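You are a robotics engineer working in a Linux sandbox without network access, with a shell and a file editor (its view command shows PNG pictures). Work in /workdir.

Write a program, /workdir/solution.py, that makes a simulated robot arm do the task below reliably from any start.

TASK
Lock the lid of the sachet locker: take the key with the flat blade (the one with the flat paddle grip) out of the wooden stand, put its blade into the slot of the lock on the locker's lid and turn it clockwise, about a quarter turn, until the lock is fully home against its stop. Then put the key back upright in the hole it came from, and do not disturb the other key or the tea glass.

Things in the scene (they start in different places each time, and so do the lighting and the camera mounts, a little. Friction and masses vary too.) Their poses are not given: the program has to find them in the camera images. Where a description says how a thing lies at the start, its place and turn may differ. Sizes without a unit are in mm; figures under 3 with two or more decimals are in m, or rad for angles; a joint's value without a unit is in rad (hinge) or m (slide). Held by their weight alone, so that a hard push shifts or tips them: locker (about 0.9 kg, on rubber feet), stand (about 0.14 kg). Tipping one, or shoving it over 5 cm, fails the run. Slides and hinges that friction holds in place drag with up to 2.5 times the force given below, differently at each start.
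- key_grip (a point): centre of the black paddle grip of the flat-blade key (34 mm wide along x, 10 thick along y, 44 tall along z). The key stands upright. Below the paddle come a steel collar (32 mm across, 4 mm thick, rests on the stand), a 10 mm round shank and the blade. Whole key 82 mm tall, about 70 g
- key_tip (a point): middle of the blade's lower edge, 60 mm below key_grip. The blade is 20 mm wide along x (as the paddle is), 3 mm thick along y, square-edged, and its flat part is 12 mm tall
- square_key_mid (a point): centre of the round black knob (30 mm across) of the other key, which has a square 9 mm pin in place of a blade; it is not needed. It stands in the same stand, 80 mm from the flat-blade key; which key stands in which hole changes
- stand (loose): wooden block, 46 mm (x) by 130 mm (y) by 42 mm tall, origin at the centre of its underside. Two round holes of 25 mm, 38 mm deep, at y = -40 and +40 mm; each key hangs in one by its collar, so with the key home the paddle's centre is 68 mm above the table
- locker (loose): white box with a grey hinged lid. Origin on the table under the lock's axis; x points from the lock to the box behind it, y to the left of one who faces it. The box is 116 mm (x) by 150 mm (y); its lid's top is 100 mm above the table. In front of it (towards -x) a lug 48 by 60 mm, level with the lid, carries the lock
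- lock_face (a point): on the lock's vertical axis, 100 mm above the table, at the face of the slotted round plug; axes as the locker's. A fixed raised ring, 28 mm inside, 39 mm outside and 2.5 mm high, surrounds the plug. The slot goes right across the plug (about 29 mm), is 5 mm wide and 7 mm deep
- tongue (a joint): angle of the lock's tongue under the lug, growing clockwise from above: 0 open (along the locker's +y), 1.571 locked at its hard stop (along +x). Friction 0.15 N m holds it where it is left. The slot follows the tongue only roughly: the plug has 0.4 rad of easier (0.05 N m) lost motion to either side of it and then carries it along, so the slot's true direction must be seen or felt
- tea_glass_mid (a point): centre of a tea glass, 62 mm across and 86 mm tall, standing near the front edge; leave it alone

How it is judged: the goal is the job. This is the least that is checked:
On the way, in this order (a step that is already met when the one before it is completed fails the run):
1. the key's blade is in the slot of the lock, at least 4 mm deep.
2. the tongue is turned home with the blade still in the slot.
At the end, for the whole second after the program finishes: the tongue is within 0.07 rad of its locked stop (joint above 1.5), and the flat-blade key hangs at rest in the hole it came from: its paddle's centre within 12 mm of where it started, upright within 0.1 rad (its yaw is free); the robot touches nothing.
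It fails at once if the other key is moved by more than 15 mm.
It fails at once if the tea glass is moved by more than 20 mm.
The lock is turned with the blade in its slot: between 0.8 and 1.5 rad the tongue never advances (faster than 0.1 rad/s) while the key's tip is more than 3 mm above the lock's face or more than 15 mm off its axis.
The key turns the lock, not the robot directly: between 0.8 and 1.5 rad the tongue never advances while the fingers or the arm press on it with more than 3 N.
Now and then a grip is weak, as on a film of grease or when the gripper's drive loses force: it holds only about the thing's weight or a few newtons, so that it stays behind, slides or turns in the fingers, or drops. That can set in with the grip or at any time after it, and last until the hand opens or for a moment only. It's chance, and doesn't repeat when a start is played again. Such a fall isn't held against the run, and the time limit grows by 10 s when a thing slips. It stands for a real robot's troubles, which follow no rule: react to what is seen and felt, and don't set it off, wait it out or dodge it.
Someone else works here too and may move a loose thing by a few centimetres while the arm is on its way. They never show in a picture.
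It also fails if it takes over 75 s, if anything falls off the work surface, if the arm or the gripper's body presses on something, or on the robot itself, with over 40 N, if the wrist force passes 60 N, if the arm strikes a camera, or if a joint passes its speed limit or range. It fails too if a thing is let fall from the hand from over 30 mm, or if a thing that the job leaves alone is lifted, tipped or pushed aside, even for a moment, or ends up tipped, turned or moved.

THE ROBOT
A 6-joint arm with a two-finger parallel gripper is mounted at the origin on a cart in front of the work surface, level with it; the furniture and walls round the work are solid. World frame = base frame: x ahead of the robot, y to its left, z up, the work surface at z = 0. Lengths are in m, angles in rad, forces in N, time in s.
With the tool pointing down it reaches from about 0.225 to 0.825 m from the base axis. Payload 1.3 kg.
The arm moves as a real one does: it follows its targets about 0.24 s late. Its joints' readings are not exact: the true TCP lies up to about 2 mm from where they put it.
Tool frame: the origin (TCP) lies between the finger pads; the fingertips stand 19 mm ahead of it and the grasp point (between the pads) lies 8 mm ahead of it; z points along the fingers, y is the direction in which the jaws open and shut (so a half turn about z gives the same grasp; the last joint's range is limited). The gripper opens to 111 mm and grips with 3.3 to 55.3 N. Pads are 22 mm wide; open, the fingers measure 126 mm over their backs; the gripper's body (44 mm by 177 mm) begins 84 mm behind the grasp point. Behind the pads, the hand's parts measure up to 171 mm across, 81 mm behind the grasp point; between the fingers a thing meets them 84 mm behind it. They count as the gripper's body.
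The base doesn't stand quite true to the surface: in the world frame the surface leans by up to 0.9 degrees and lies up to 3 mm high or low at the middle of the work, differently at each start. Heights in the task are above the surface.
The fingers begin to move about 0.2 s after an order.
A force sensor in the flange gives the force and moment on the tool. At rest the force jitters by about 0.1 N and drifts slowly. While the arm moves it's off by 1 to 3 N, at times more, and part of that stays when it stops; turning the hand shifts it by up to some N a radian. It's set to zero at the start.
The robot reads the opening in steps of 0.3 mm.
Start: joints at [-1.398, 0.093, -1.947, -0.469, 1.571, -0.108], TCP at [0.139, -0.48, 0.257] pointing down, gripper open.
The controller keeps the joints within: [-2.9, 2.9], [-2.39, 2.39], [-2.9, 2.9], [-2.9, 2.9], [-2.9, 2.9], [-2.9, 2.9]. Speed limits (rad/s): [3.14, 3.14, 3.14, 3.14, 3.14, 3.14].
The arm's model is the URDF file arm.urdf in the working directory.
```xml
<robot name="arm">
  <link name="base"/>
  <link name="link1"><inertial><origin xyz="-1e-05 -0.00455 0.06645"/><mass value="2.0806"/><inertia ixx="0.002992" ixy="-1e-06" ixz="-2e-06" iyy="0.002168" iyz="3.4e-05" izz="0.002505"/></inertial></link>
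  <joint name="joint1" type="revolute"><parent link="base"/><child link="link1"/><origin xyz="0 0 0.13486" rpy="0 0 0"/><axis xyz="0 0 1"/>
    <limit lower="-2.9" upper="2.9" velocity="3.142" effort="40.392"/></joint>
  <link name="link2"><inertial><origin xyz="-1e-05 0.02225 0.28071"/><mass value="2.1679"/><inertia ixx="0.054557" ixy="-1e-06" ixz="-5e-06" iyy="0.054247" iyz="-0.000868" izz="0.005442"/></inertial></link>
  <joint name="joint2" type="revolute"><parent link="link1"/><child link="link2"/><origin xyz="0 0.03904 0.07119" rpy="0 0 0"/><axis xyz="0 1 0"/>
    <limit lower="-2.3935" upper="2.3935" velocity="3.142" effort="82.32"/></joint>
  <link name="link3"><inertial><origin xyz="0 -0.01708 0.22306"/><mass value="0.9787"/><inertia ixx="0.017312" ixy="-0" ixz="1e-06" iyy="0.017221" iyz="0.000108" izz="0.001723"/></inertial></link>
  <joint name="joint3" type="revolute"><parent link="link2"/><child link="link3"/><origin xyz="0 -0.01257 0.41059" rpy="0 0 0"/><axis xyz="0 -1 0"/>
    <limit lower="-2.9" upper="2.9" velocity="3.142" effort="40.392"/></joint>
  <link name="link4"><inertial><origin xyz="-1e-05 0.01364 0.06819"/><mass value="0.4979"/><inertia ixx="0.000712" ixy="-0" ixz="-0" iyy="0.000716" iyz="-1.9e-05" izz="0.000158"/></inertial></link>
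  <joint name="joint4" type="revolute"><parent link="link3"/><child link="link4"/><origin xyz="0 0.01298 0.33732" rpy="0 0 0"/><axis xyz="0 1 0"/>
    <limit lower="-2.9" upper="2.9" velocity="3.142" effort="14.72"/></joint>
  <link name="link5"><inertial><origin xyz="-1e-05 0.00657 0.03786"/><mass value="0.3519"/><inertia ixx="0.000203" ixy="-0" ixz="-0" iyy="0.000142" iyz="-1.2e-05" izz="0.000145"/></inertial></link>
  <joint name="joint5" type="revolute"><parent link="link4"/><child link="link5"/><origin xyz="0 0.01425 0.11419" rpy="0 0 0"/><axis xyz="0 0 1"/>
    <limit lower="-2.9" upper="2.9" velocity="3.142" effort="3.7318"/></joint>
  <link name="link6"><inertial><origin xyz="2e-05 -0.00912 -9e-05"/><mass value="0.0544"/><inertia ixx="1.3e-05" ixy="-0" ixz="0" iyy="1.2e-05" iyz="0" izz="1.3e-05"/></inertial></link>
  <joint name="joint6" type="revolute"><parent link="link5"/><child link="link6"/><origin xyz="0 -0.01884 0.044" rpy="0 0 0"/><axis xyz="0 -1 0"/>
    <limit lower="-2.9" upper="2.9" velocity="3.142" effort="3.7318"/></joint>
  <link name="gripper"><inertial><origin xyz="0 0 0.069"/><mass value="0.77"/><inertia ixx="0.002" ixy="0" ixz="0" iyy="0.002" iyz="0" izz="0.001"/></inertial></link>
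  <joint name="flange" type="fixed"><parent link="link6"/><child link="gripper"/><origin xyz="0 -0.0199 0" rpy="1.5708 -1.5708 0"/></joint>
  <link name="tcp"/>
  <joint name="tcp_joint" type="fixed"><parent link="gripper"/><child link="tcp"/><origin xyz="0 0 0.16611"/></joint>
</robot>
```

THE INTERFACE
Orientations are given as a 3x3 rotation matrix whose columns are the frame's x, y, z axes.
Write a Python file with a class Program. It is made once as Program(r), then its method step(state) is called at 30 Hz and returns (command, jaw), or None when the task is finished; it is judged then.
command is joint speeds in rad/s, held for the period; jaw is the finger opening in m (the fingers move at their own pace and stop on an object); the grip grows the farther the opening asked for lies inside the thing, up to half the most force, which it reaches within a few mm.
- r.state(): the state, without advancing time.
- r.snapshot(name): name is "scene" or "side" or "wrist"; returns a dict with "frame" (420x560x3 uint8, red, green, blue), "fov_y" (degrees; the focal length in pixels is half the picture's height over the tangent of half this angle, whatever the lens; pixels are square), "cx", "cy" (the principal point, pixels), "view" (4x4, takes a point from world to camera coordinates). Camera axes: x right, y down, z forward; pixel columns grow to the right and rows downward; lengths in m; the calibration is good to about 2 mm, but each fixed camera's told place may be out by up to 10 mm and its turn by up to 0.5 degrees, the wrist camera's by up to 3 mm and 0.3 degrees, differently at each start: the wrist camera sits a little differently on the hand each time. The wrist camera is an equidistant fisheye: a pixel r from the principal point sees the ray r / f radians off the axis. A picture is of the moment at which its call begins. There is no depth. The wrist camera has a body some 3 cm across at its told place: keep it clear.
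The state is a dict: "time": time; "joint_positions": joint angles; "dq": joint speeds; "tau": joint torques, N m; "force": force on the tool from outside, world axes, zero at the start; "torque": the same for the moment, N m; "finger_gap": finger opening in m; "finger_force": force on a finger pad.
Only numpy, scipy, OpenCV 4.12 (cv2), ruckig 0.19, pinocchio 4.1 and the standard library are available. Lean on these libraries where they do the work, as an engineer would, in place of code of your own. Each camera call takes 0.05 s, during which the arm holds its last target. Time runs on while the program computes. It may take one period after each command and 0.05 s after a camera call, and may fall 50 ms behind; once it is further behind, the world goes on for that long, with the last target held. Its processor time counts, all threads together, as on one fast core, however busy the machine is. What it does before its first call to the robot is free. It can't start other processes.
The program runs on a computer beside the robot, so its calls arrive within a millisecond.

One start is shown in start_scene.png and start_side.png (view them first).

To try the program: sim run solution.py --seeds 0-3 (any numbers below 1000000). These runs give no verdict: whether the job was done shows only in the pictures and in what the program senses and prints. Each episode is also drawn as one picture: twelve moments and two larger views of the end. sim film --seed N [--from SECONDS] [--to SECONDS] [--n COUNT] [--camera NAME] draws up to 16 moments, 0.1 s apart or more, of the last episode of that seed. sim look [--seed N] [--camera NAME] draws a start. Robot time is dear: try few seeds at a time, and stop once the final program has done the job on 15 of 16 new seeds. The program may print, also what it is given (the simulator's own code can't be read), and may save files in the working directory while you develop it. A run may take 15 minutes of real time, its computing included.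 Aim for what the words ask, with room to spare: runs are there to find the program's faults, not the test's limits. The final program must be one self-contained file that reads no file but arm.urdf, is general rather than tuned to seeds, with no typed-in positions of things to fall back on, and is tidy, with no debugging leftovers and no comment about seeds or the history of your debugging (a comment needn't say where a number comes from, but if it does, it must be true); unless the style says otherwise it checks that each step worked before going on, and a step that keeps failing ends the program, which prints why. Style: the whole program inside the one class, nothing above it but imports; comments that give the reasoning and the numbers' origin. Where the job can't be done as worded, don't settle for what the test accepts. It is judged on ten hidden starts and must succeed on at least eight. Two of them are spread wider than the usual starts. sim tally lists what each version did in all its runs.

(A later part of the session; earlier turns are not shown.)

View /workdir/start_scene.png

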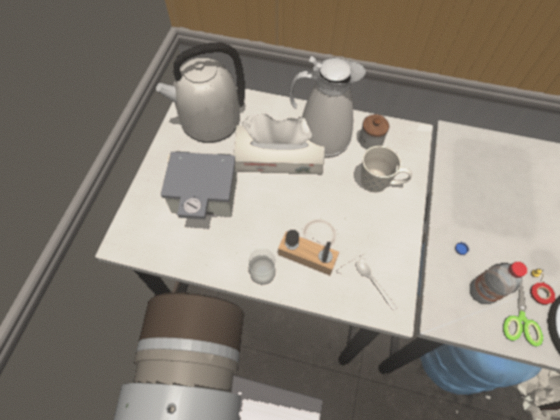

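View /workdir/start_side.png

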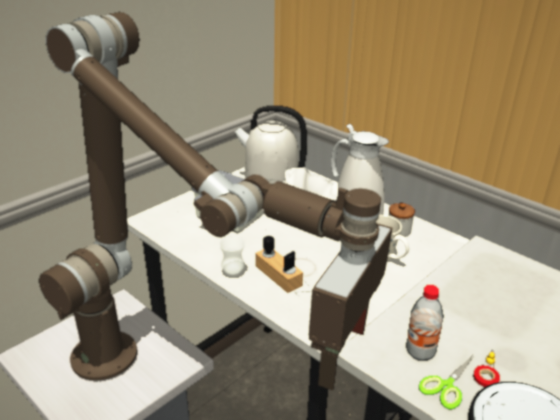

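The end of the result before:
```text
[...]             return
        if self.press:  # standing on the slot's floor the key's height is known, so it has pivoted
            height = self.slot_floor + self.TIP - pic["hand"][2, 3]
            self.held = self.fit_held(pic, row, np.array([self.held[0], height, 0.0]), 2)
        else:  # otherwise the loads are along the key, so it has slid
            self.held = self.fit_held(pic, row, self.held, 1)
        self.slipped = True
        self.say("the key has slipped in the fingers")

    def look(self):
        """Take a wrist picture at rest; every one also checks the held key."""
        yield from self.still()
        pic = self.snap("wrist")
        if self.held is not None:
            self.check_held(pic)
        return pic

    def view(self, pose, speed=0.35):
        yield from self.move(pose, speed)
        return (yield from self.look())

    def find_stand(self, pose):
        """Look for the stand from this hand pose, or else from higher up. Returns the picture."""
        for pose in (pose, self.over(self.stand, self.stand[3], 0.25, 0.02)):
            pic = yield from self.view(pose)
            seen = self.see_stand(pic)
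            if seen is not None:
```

```bash
cd /workdir && sim run solution.py --seeds 104-107
```

```bash
cd /workdir && sim run solution.py --seeds 108-111
```

```text
seed 104: ran (32.91 s, 0.21 s of it while the program computed)
  peaks (forces smoothed over 0.04 s; joint_speed as a share of its limit): {'wrist_N': 12.18, 'joint_speed': 0.44}
  printed:
      7.8 s  holding the key
     14.9 s  the blade stands in the slot, 6.7 mm deep
     23.4 s  locked: the slot is seen 0.002 rad from its place at the stop
     31.6 s  done: the key hangs 1.3 mm from its hole's axis
seed 105: ran (32.62 s, 0.15 s of it while the program computed)
  peaks (forces smoothed over 0.04 s; joint_speed as a share of its limit): {'wrist_N': 14.36, 'joint_speed': 0.53}; upsets: ['locker was moved 29 mm at 9.8 s']
  printed:
      7.7 s  holding the key
     14.9 s  the blade stands in the slot, 7.1 mm deep
     23.6 s  locked: the slot is seen 0.003 rad from its place at the stop
     31.3 s  done: the key hangs 1.8 mm from its hole's axis
seed 106: ran (33.67 s, 0.18 s of it while the program computed)
  peaks (forces smoothed over 0.04 s; joint_speed as a share of its limit): {'wrist_N': 16.86, 'joint_speed': 0.56}
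  printed:
      7.7 s  holding the key
     15.4 s  the blade stands in the slot, 7.3 mm deep
     24.6 s  locked: the slot is seen 0.006 rad from its place at the stop
     32.3 s  done: the key hangs 0.5 mm from its hole's axis
seed 107: ran (34.13 s, 0.17 s of it while the program computed)
  peaks (forces smoothed over 0.04 s; joint_speed as a share of its limit): {'wrist_N': 16.03, 'joint_speed': 0.66}
  printed:
      7.7 s  holding the key
     15.1 s  the blade stands in the slot, 6.0 mm deep
     25.3 s  locked: the slot is seen 0.004 rad from its place at the stop
     32.8 s  done: the key hangs 1.4 mm from its hole's axis
seed 104 drawn, picture: /workdir/pics/film_78_104.png
seed 105 drawn, picture: /workdir/pics/film_78_105.png
seed 106 drawn, picture: /workdir/pics/film_78_106.png
seed 107 drawn, picture: /workdir/pics/film_78_107.png
4 run
```

```text
seed 108: ran (32.92 s, 0.21 s of it while the program computed)
  peaks (forces smoothed over 0.04 s; joint_speed as a share of its limit): {'wrist_N': 16.75, 'joint_speed': 0.72}; upsets: ['locker was moved 27 mm at 2.9 s']
  printed:
      7.7 s  holding the key
     14.8 s  the blade stands in the slot, 7.8 mm deep
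     24.0 s  locked: the slot is seen 0.006 rad from its place at the stop
     31.6 s  done: the key hangs 1.3 mm from its hole's axis
seed 109: ran (36.16 s, 0.29 s of it while the program computed)
  peaks (forces smoothed over 0.04 s; joint_speed as a share of its limit): {'wrist_N': 16.0, 'joint_speed': 0.59}
  printed:
      8.0 s  holding the key
     16.5 s  the blade stands in the slot, 9.0 mm deep
     26.7 s  locked: the slot is seen 0.006 rad from its place at the stop
     34.8 s  done: the key hangs 1.5 mm from its hole's axis
seed 110: ran (33.38 s, 0.18 s of it while the program computed)
  peaks (forces smoothed over 0.04 s; joint_speed as a share of its limit): {'wrist_N': 13.73, 'joint_speed': 0.49}
  printed:
      7.4 s  holding the key
     15.2 s  the blade stands in the slot, 7.9 mm deep
     23.8 s  locked: the slot is seen 0.005 rad from its place at the stop
     32.0 s  done: the key hangs 1.5 mm from its hole's axis
seed 111: ran (32.67 s, 0.21 s of it while the program computed)
  peaks (forces smoothed over 0.04 s; joint_speed as a share of its limit): {'wrist_N': 16.68, 'joint_speed': 0.52}
  printed:
      7.6 s  holding the key
     15.2 s  the blade stands in the slot, 7.4 mm deep
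     23.7 s  locked: the slot is seen 0.011 rad from its place at the stop
     31.3 s  done: the key hangs 1.4 mm from its hole's axis
seed 108 drawn, picture: /workdir/pics/film_82_108.png
seed 109 drawn, picture: /workdir/pics/film_82_109.png
seed 110 drawn, picture: /workdir/pics/film_82_110.png
seed 111 drawn, picture: /workdir/pics/film_82_111.png
4 run
```

```bash
cd /workdir && sim run solution.py --seeds 112-115; sim tally | tail -4
```

View /workdir/pics/film_82_109.png

```text
seed 112: ran (33.52 s, 0.27 s of it while the program computed)
  peaks (forces smoothed over 0.04 s; joint_speed as a share of its limit): {'wrist_N': 8.52, 'joint_speed': 0.34}
  printed:
      7.8 s  holding the key
     15.2 s  the blade stands in the slot, 8.2 mm deep
     24.3 s  locked: the slot is seen 0.003 rad from its place at the stop
     32.2 s  done: the key hangs 1.5 mm from its hole's axis
seed 113: ran (33.43 s, 0.32 s of it while the program computed)
  peaks (forces smoothed over 0.04 s; joint_speed as a share of its limit): {'wrist_N': 13.46, 'joint_speed': 0.61}
  printed:
      8.1 s  holding the key
     15.5 s  the blade stands in the slot, 7.2 mm deep
     24.8 s  locked: the slot is seen 0.000 rad from its place at the stop
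     32.1 s  done: the key hangs 0.9 mm from its hole's axis
seed 114: ran (38.28 s, 0.27 s of it while the program computed)
  peaks (forces smoothed over 0.04 s; joint_speed as a share of its limit): {'wrist_N': 17.58, 'joint_speed': 0.55}
  printed:
      7.9 s  holding the key
     15.6 s  the blade stands in the slot, 7.8 mm deep
     18.3 s  the locker turned with the key; holding it harder
     28.8 s  locked: the slot is seen 0.002 rad from its place at the stop
     36.9 s  done: the key hangs 1.6 mm from its hole's axis
seed 115: ran (33.51 s, 0.28 s of it while the program computed)
  peaks (forces smoothed over 0.04 s; joint_speed as a share of its limit): {'wrist_N': 11.24, 'joint_speed': 0.46}
  printed:
      7.5 s  holding the key
     15.5 s  the blade stands in the slot, 7.6 mm deep
     23.9 s  locked: the slot is seen 0.004 rad from its place at the stop
     32.2 s  done: the key hangs 2.0 mm from its hole's axis
seed 112 drawn, picture: /workdir/pics/film_86_112.png
seed 113 drawn, picture: /workdir/pics/film_86_113.png
seed 114 drawn, picture: /workdir/pics/film_86_114.png
seed 115 drawn, picture: /workdir/pics/film_86_115.png
4 run
version 25, dev.py: 1 runs, on seeds 27; peak wrist force 11 N, highest fall 0 mm, largest shift of a thing to be left alone 2 mm
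version 26, dev.py: 1 runs, on seeds 28; peak wrist force 11 N, highest fall 0 mm, largest shift of a thing to be left alone 3 mm
version 27, dev.py: 1 runs, on seeds 29; peak wrist force 2 N, highest fall 1289 mm, largest shift of a thing to be left alone 927 mm
version 28, solution.py as it stands: 16 runs, on seeds 100-115; peak wrist force 18 N, highest fall 0 mm, largest shift of a thing to be left alone 2 mm
```

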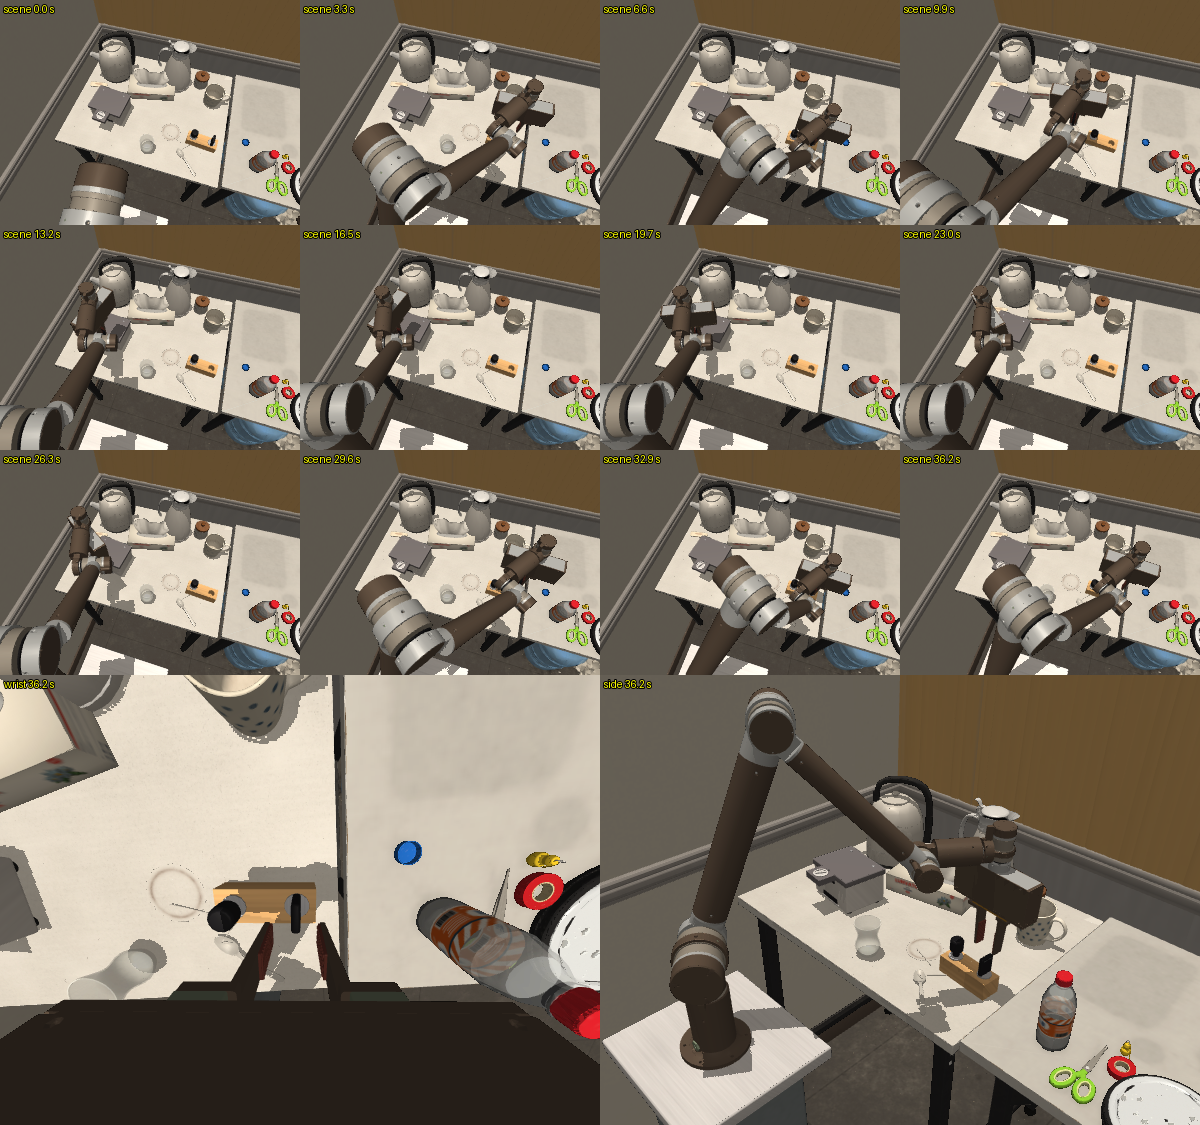

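View /workdir/pics/film_86_114.png

```bash
cd /workdir && sim tally; grep -n -i "seed\|open(\|pickle\|imwrite" solution.py
```

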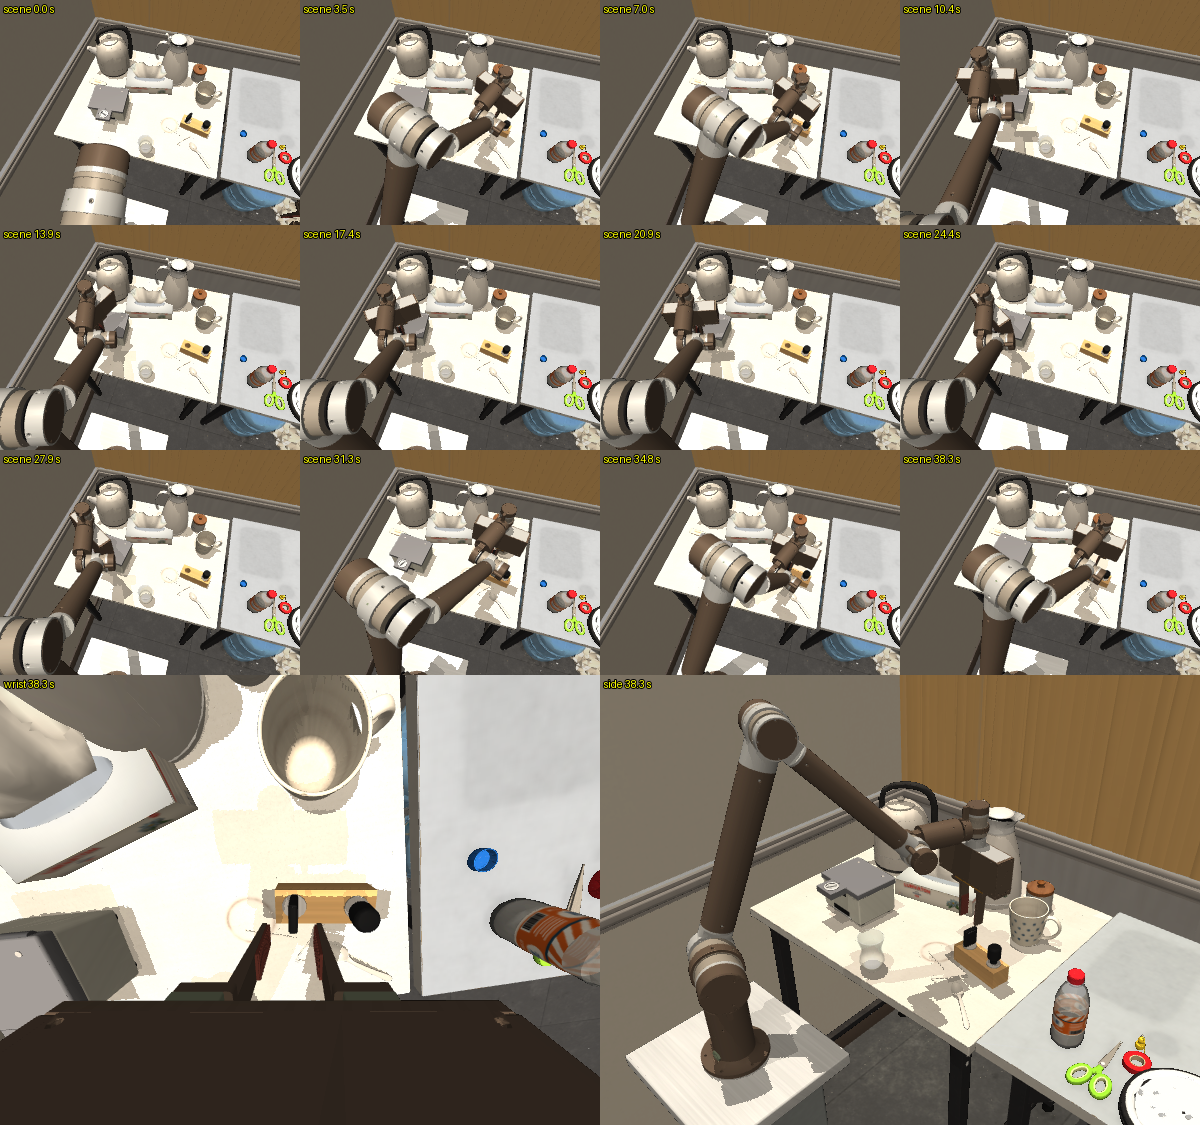

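```text
versions 1-16: 59 runs
version 17, dev.py: 1 runs, on seeds 24; peak wrist force 17 N, highest fall 0 mm, largest shift of a thing to be left alone 2 mm
version 18, dev.py: 1 runs, on seeds 26; peak wrist force 18 N, highest fall 0 mm, largest shift of a thing to be left alone 1 mm
version 19, dev.py: 1 runs, on seeds 39; peak wrist force 12 N, highest fall 0 mm, largest shift of a thing to be left alone 2 mm
version 20, dev.py: 1 runs, on seeds 25; peak wrist force 17 N, highest fall 0 mm, largest shift of a thing to be left alone 2 mm
version 21, dev.py: 1 runs, on seeds 21; peak wrist force 2 N, highest fall 1396 mm, largest shift of a thing to be left alone 1081 mm
version 22, dev.py: 1 runs, on seeds 24; peak wrist force 2 N, highest fall 219 mm, largest shift of a thing to be left alone 546 mm
version 23, dev.py: 1 runs, on seeds 24; peak wrist force 2 N, highest fall 215 mm, largest shift of a thing to be left alone 571 mm
version 24, dev.py: 1 runs, on seeds 25; peak wrist force 17 N, highest fall 98 mm, largest shift of a thing to be left alone 105 mm
version 25, dev.py: 1 runs, on seeds 27; peak wrist force 11 N, highest fall 0 mm, largest shift of a thing to be left alone 2 mm
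version 26, dev.py: 1 runs, on seeds 28; peak wrist force 11 N, highest fall 0 mm, largest shift of a thing to be left alone 3 mm
version 27, dev.py: 1 runs, on seeds 29; peak wrist force 2 N, highest fall 1289 mm, largest shift of a thing to be left alone 927 mm
version 28, solution.py as it stands: 16 runs, on seeds 100-115; peak wrist force 18 N, highest fall 0 mm, largest shift of a thing to be left alone 2 mm
```

```bash
cd /workdir && sim film --seed 114 --from 0 --to 31.3 --n 2 --camera scene; sim film --seed 114 --from 15.5 --to 27 --n 16 --camera side; ls -t pics | head -3
```

```text
picture: /workdir/pics/part_1_114.png
picture: /workdir/pics/part_2_114.png
part_2_114.png
part_1_114.png
film_86_115.png
```

View /workdir/pics/part_1_114.png

View /workdir/pics/part_2_114.png

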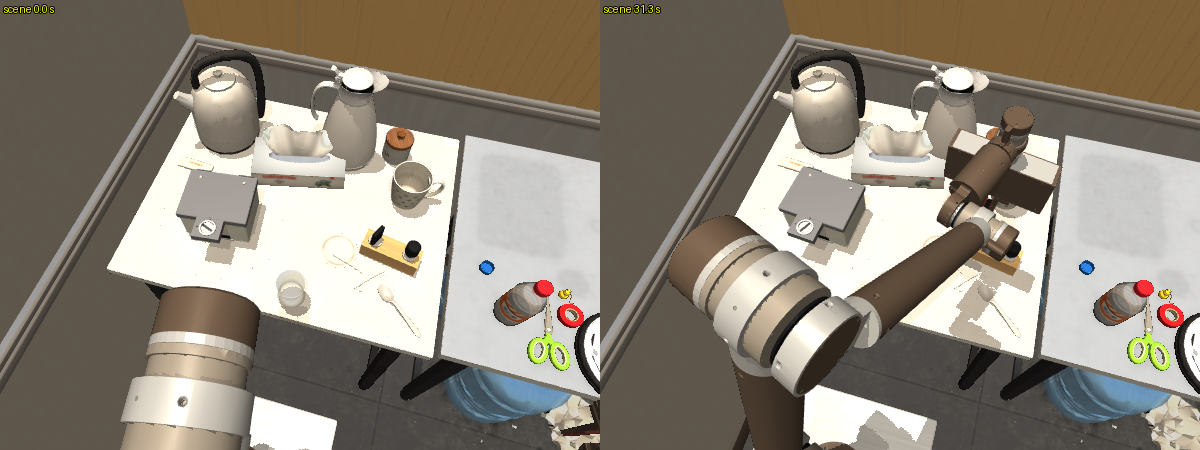

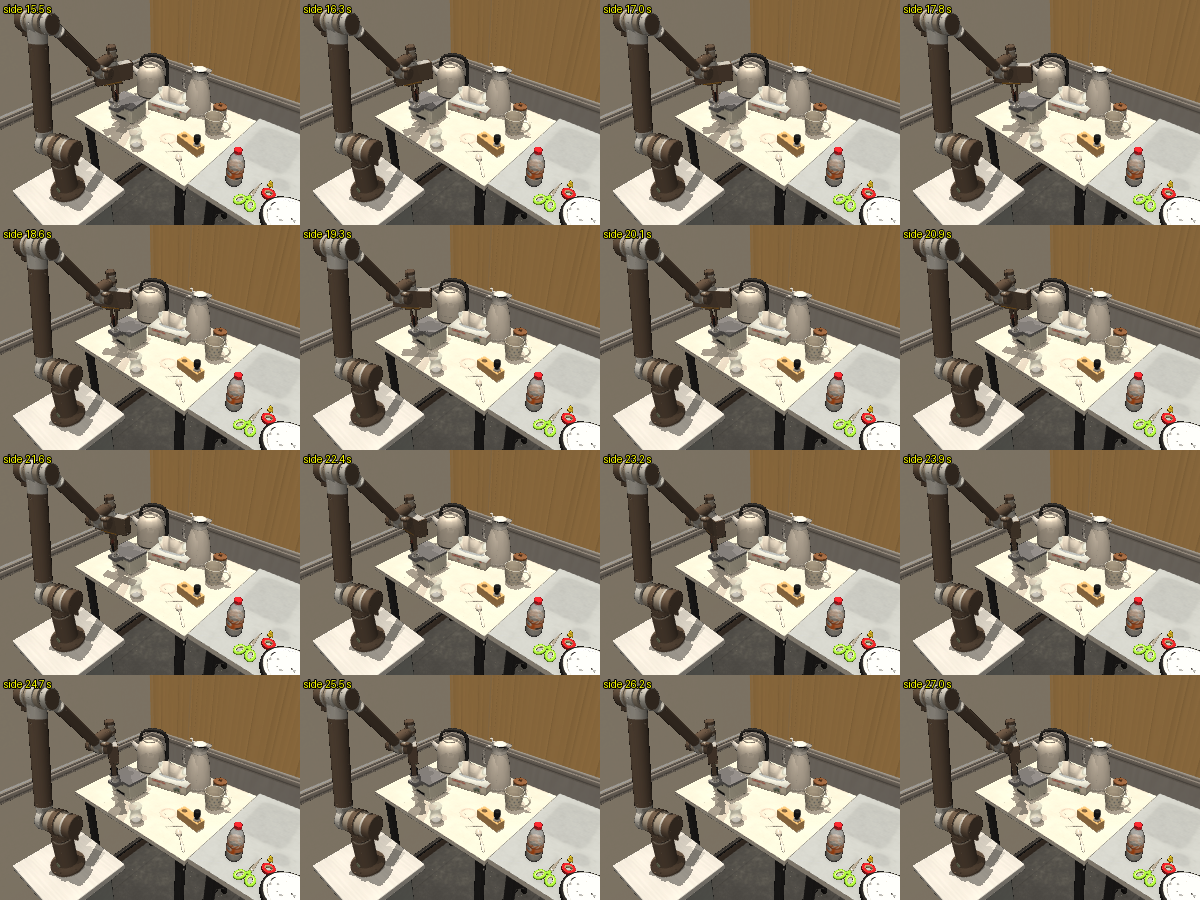

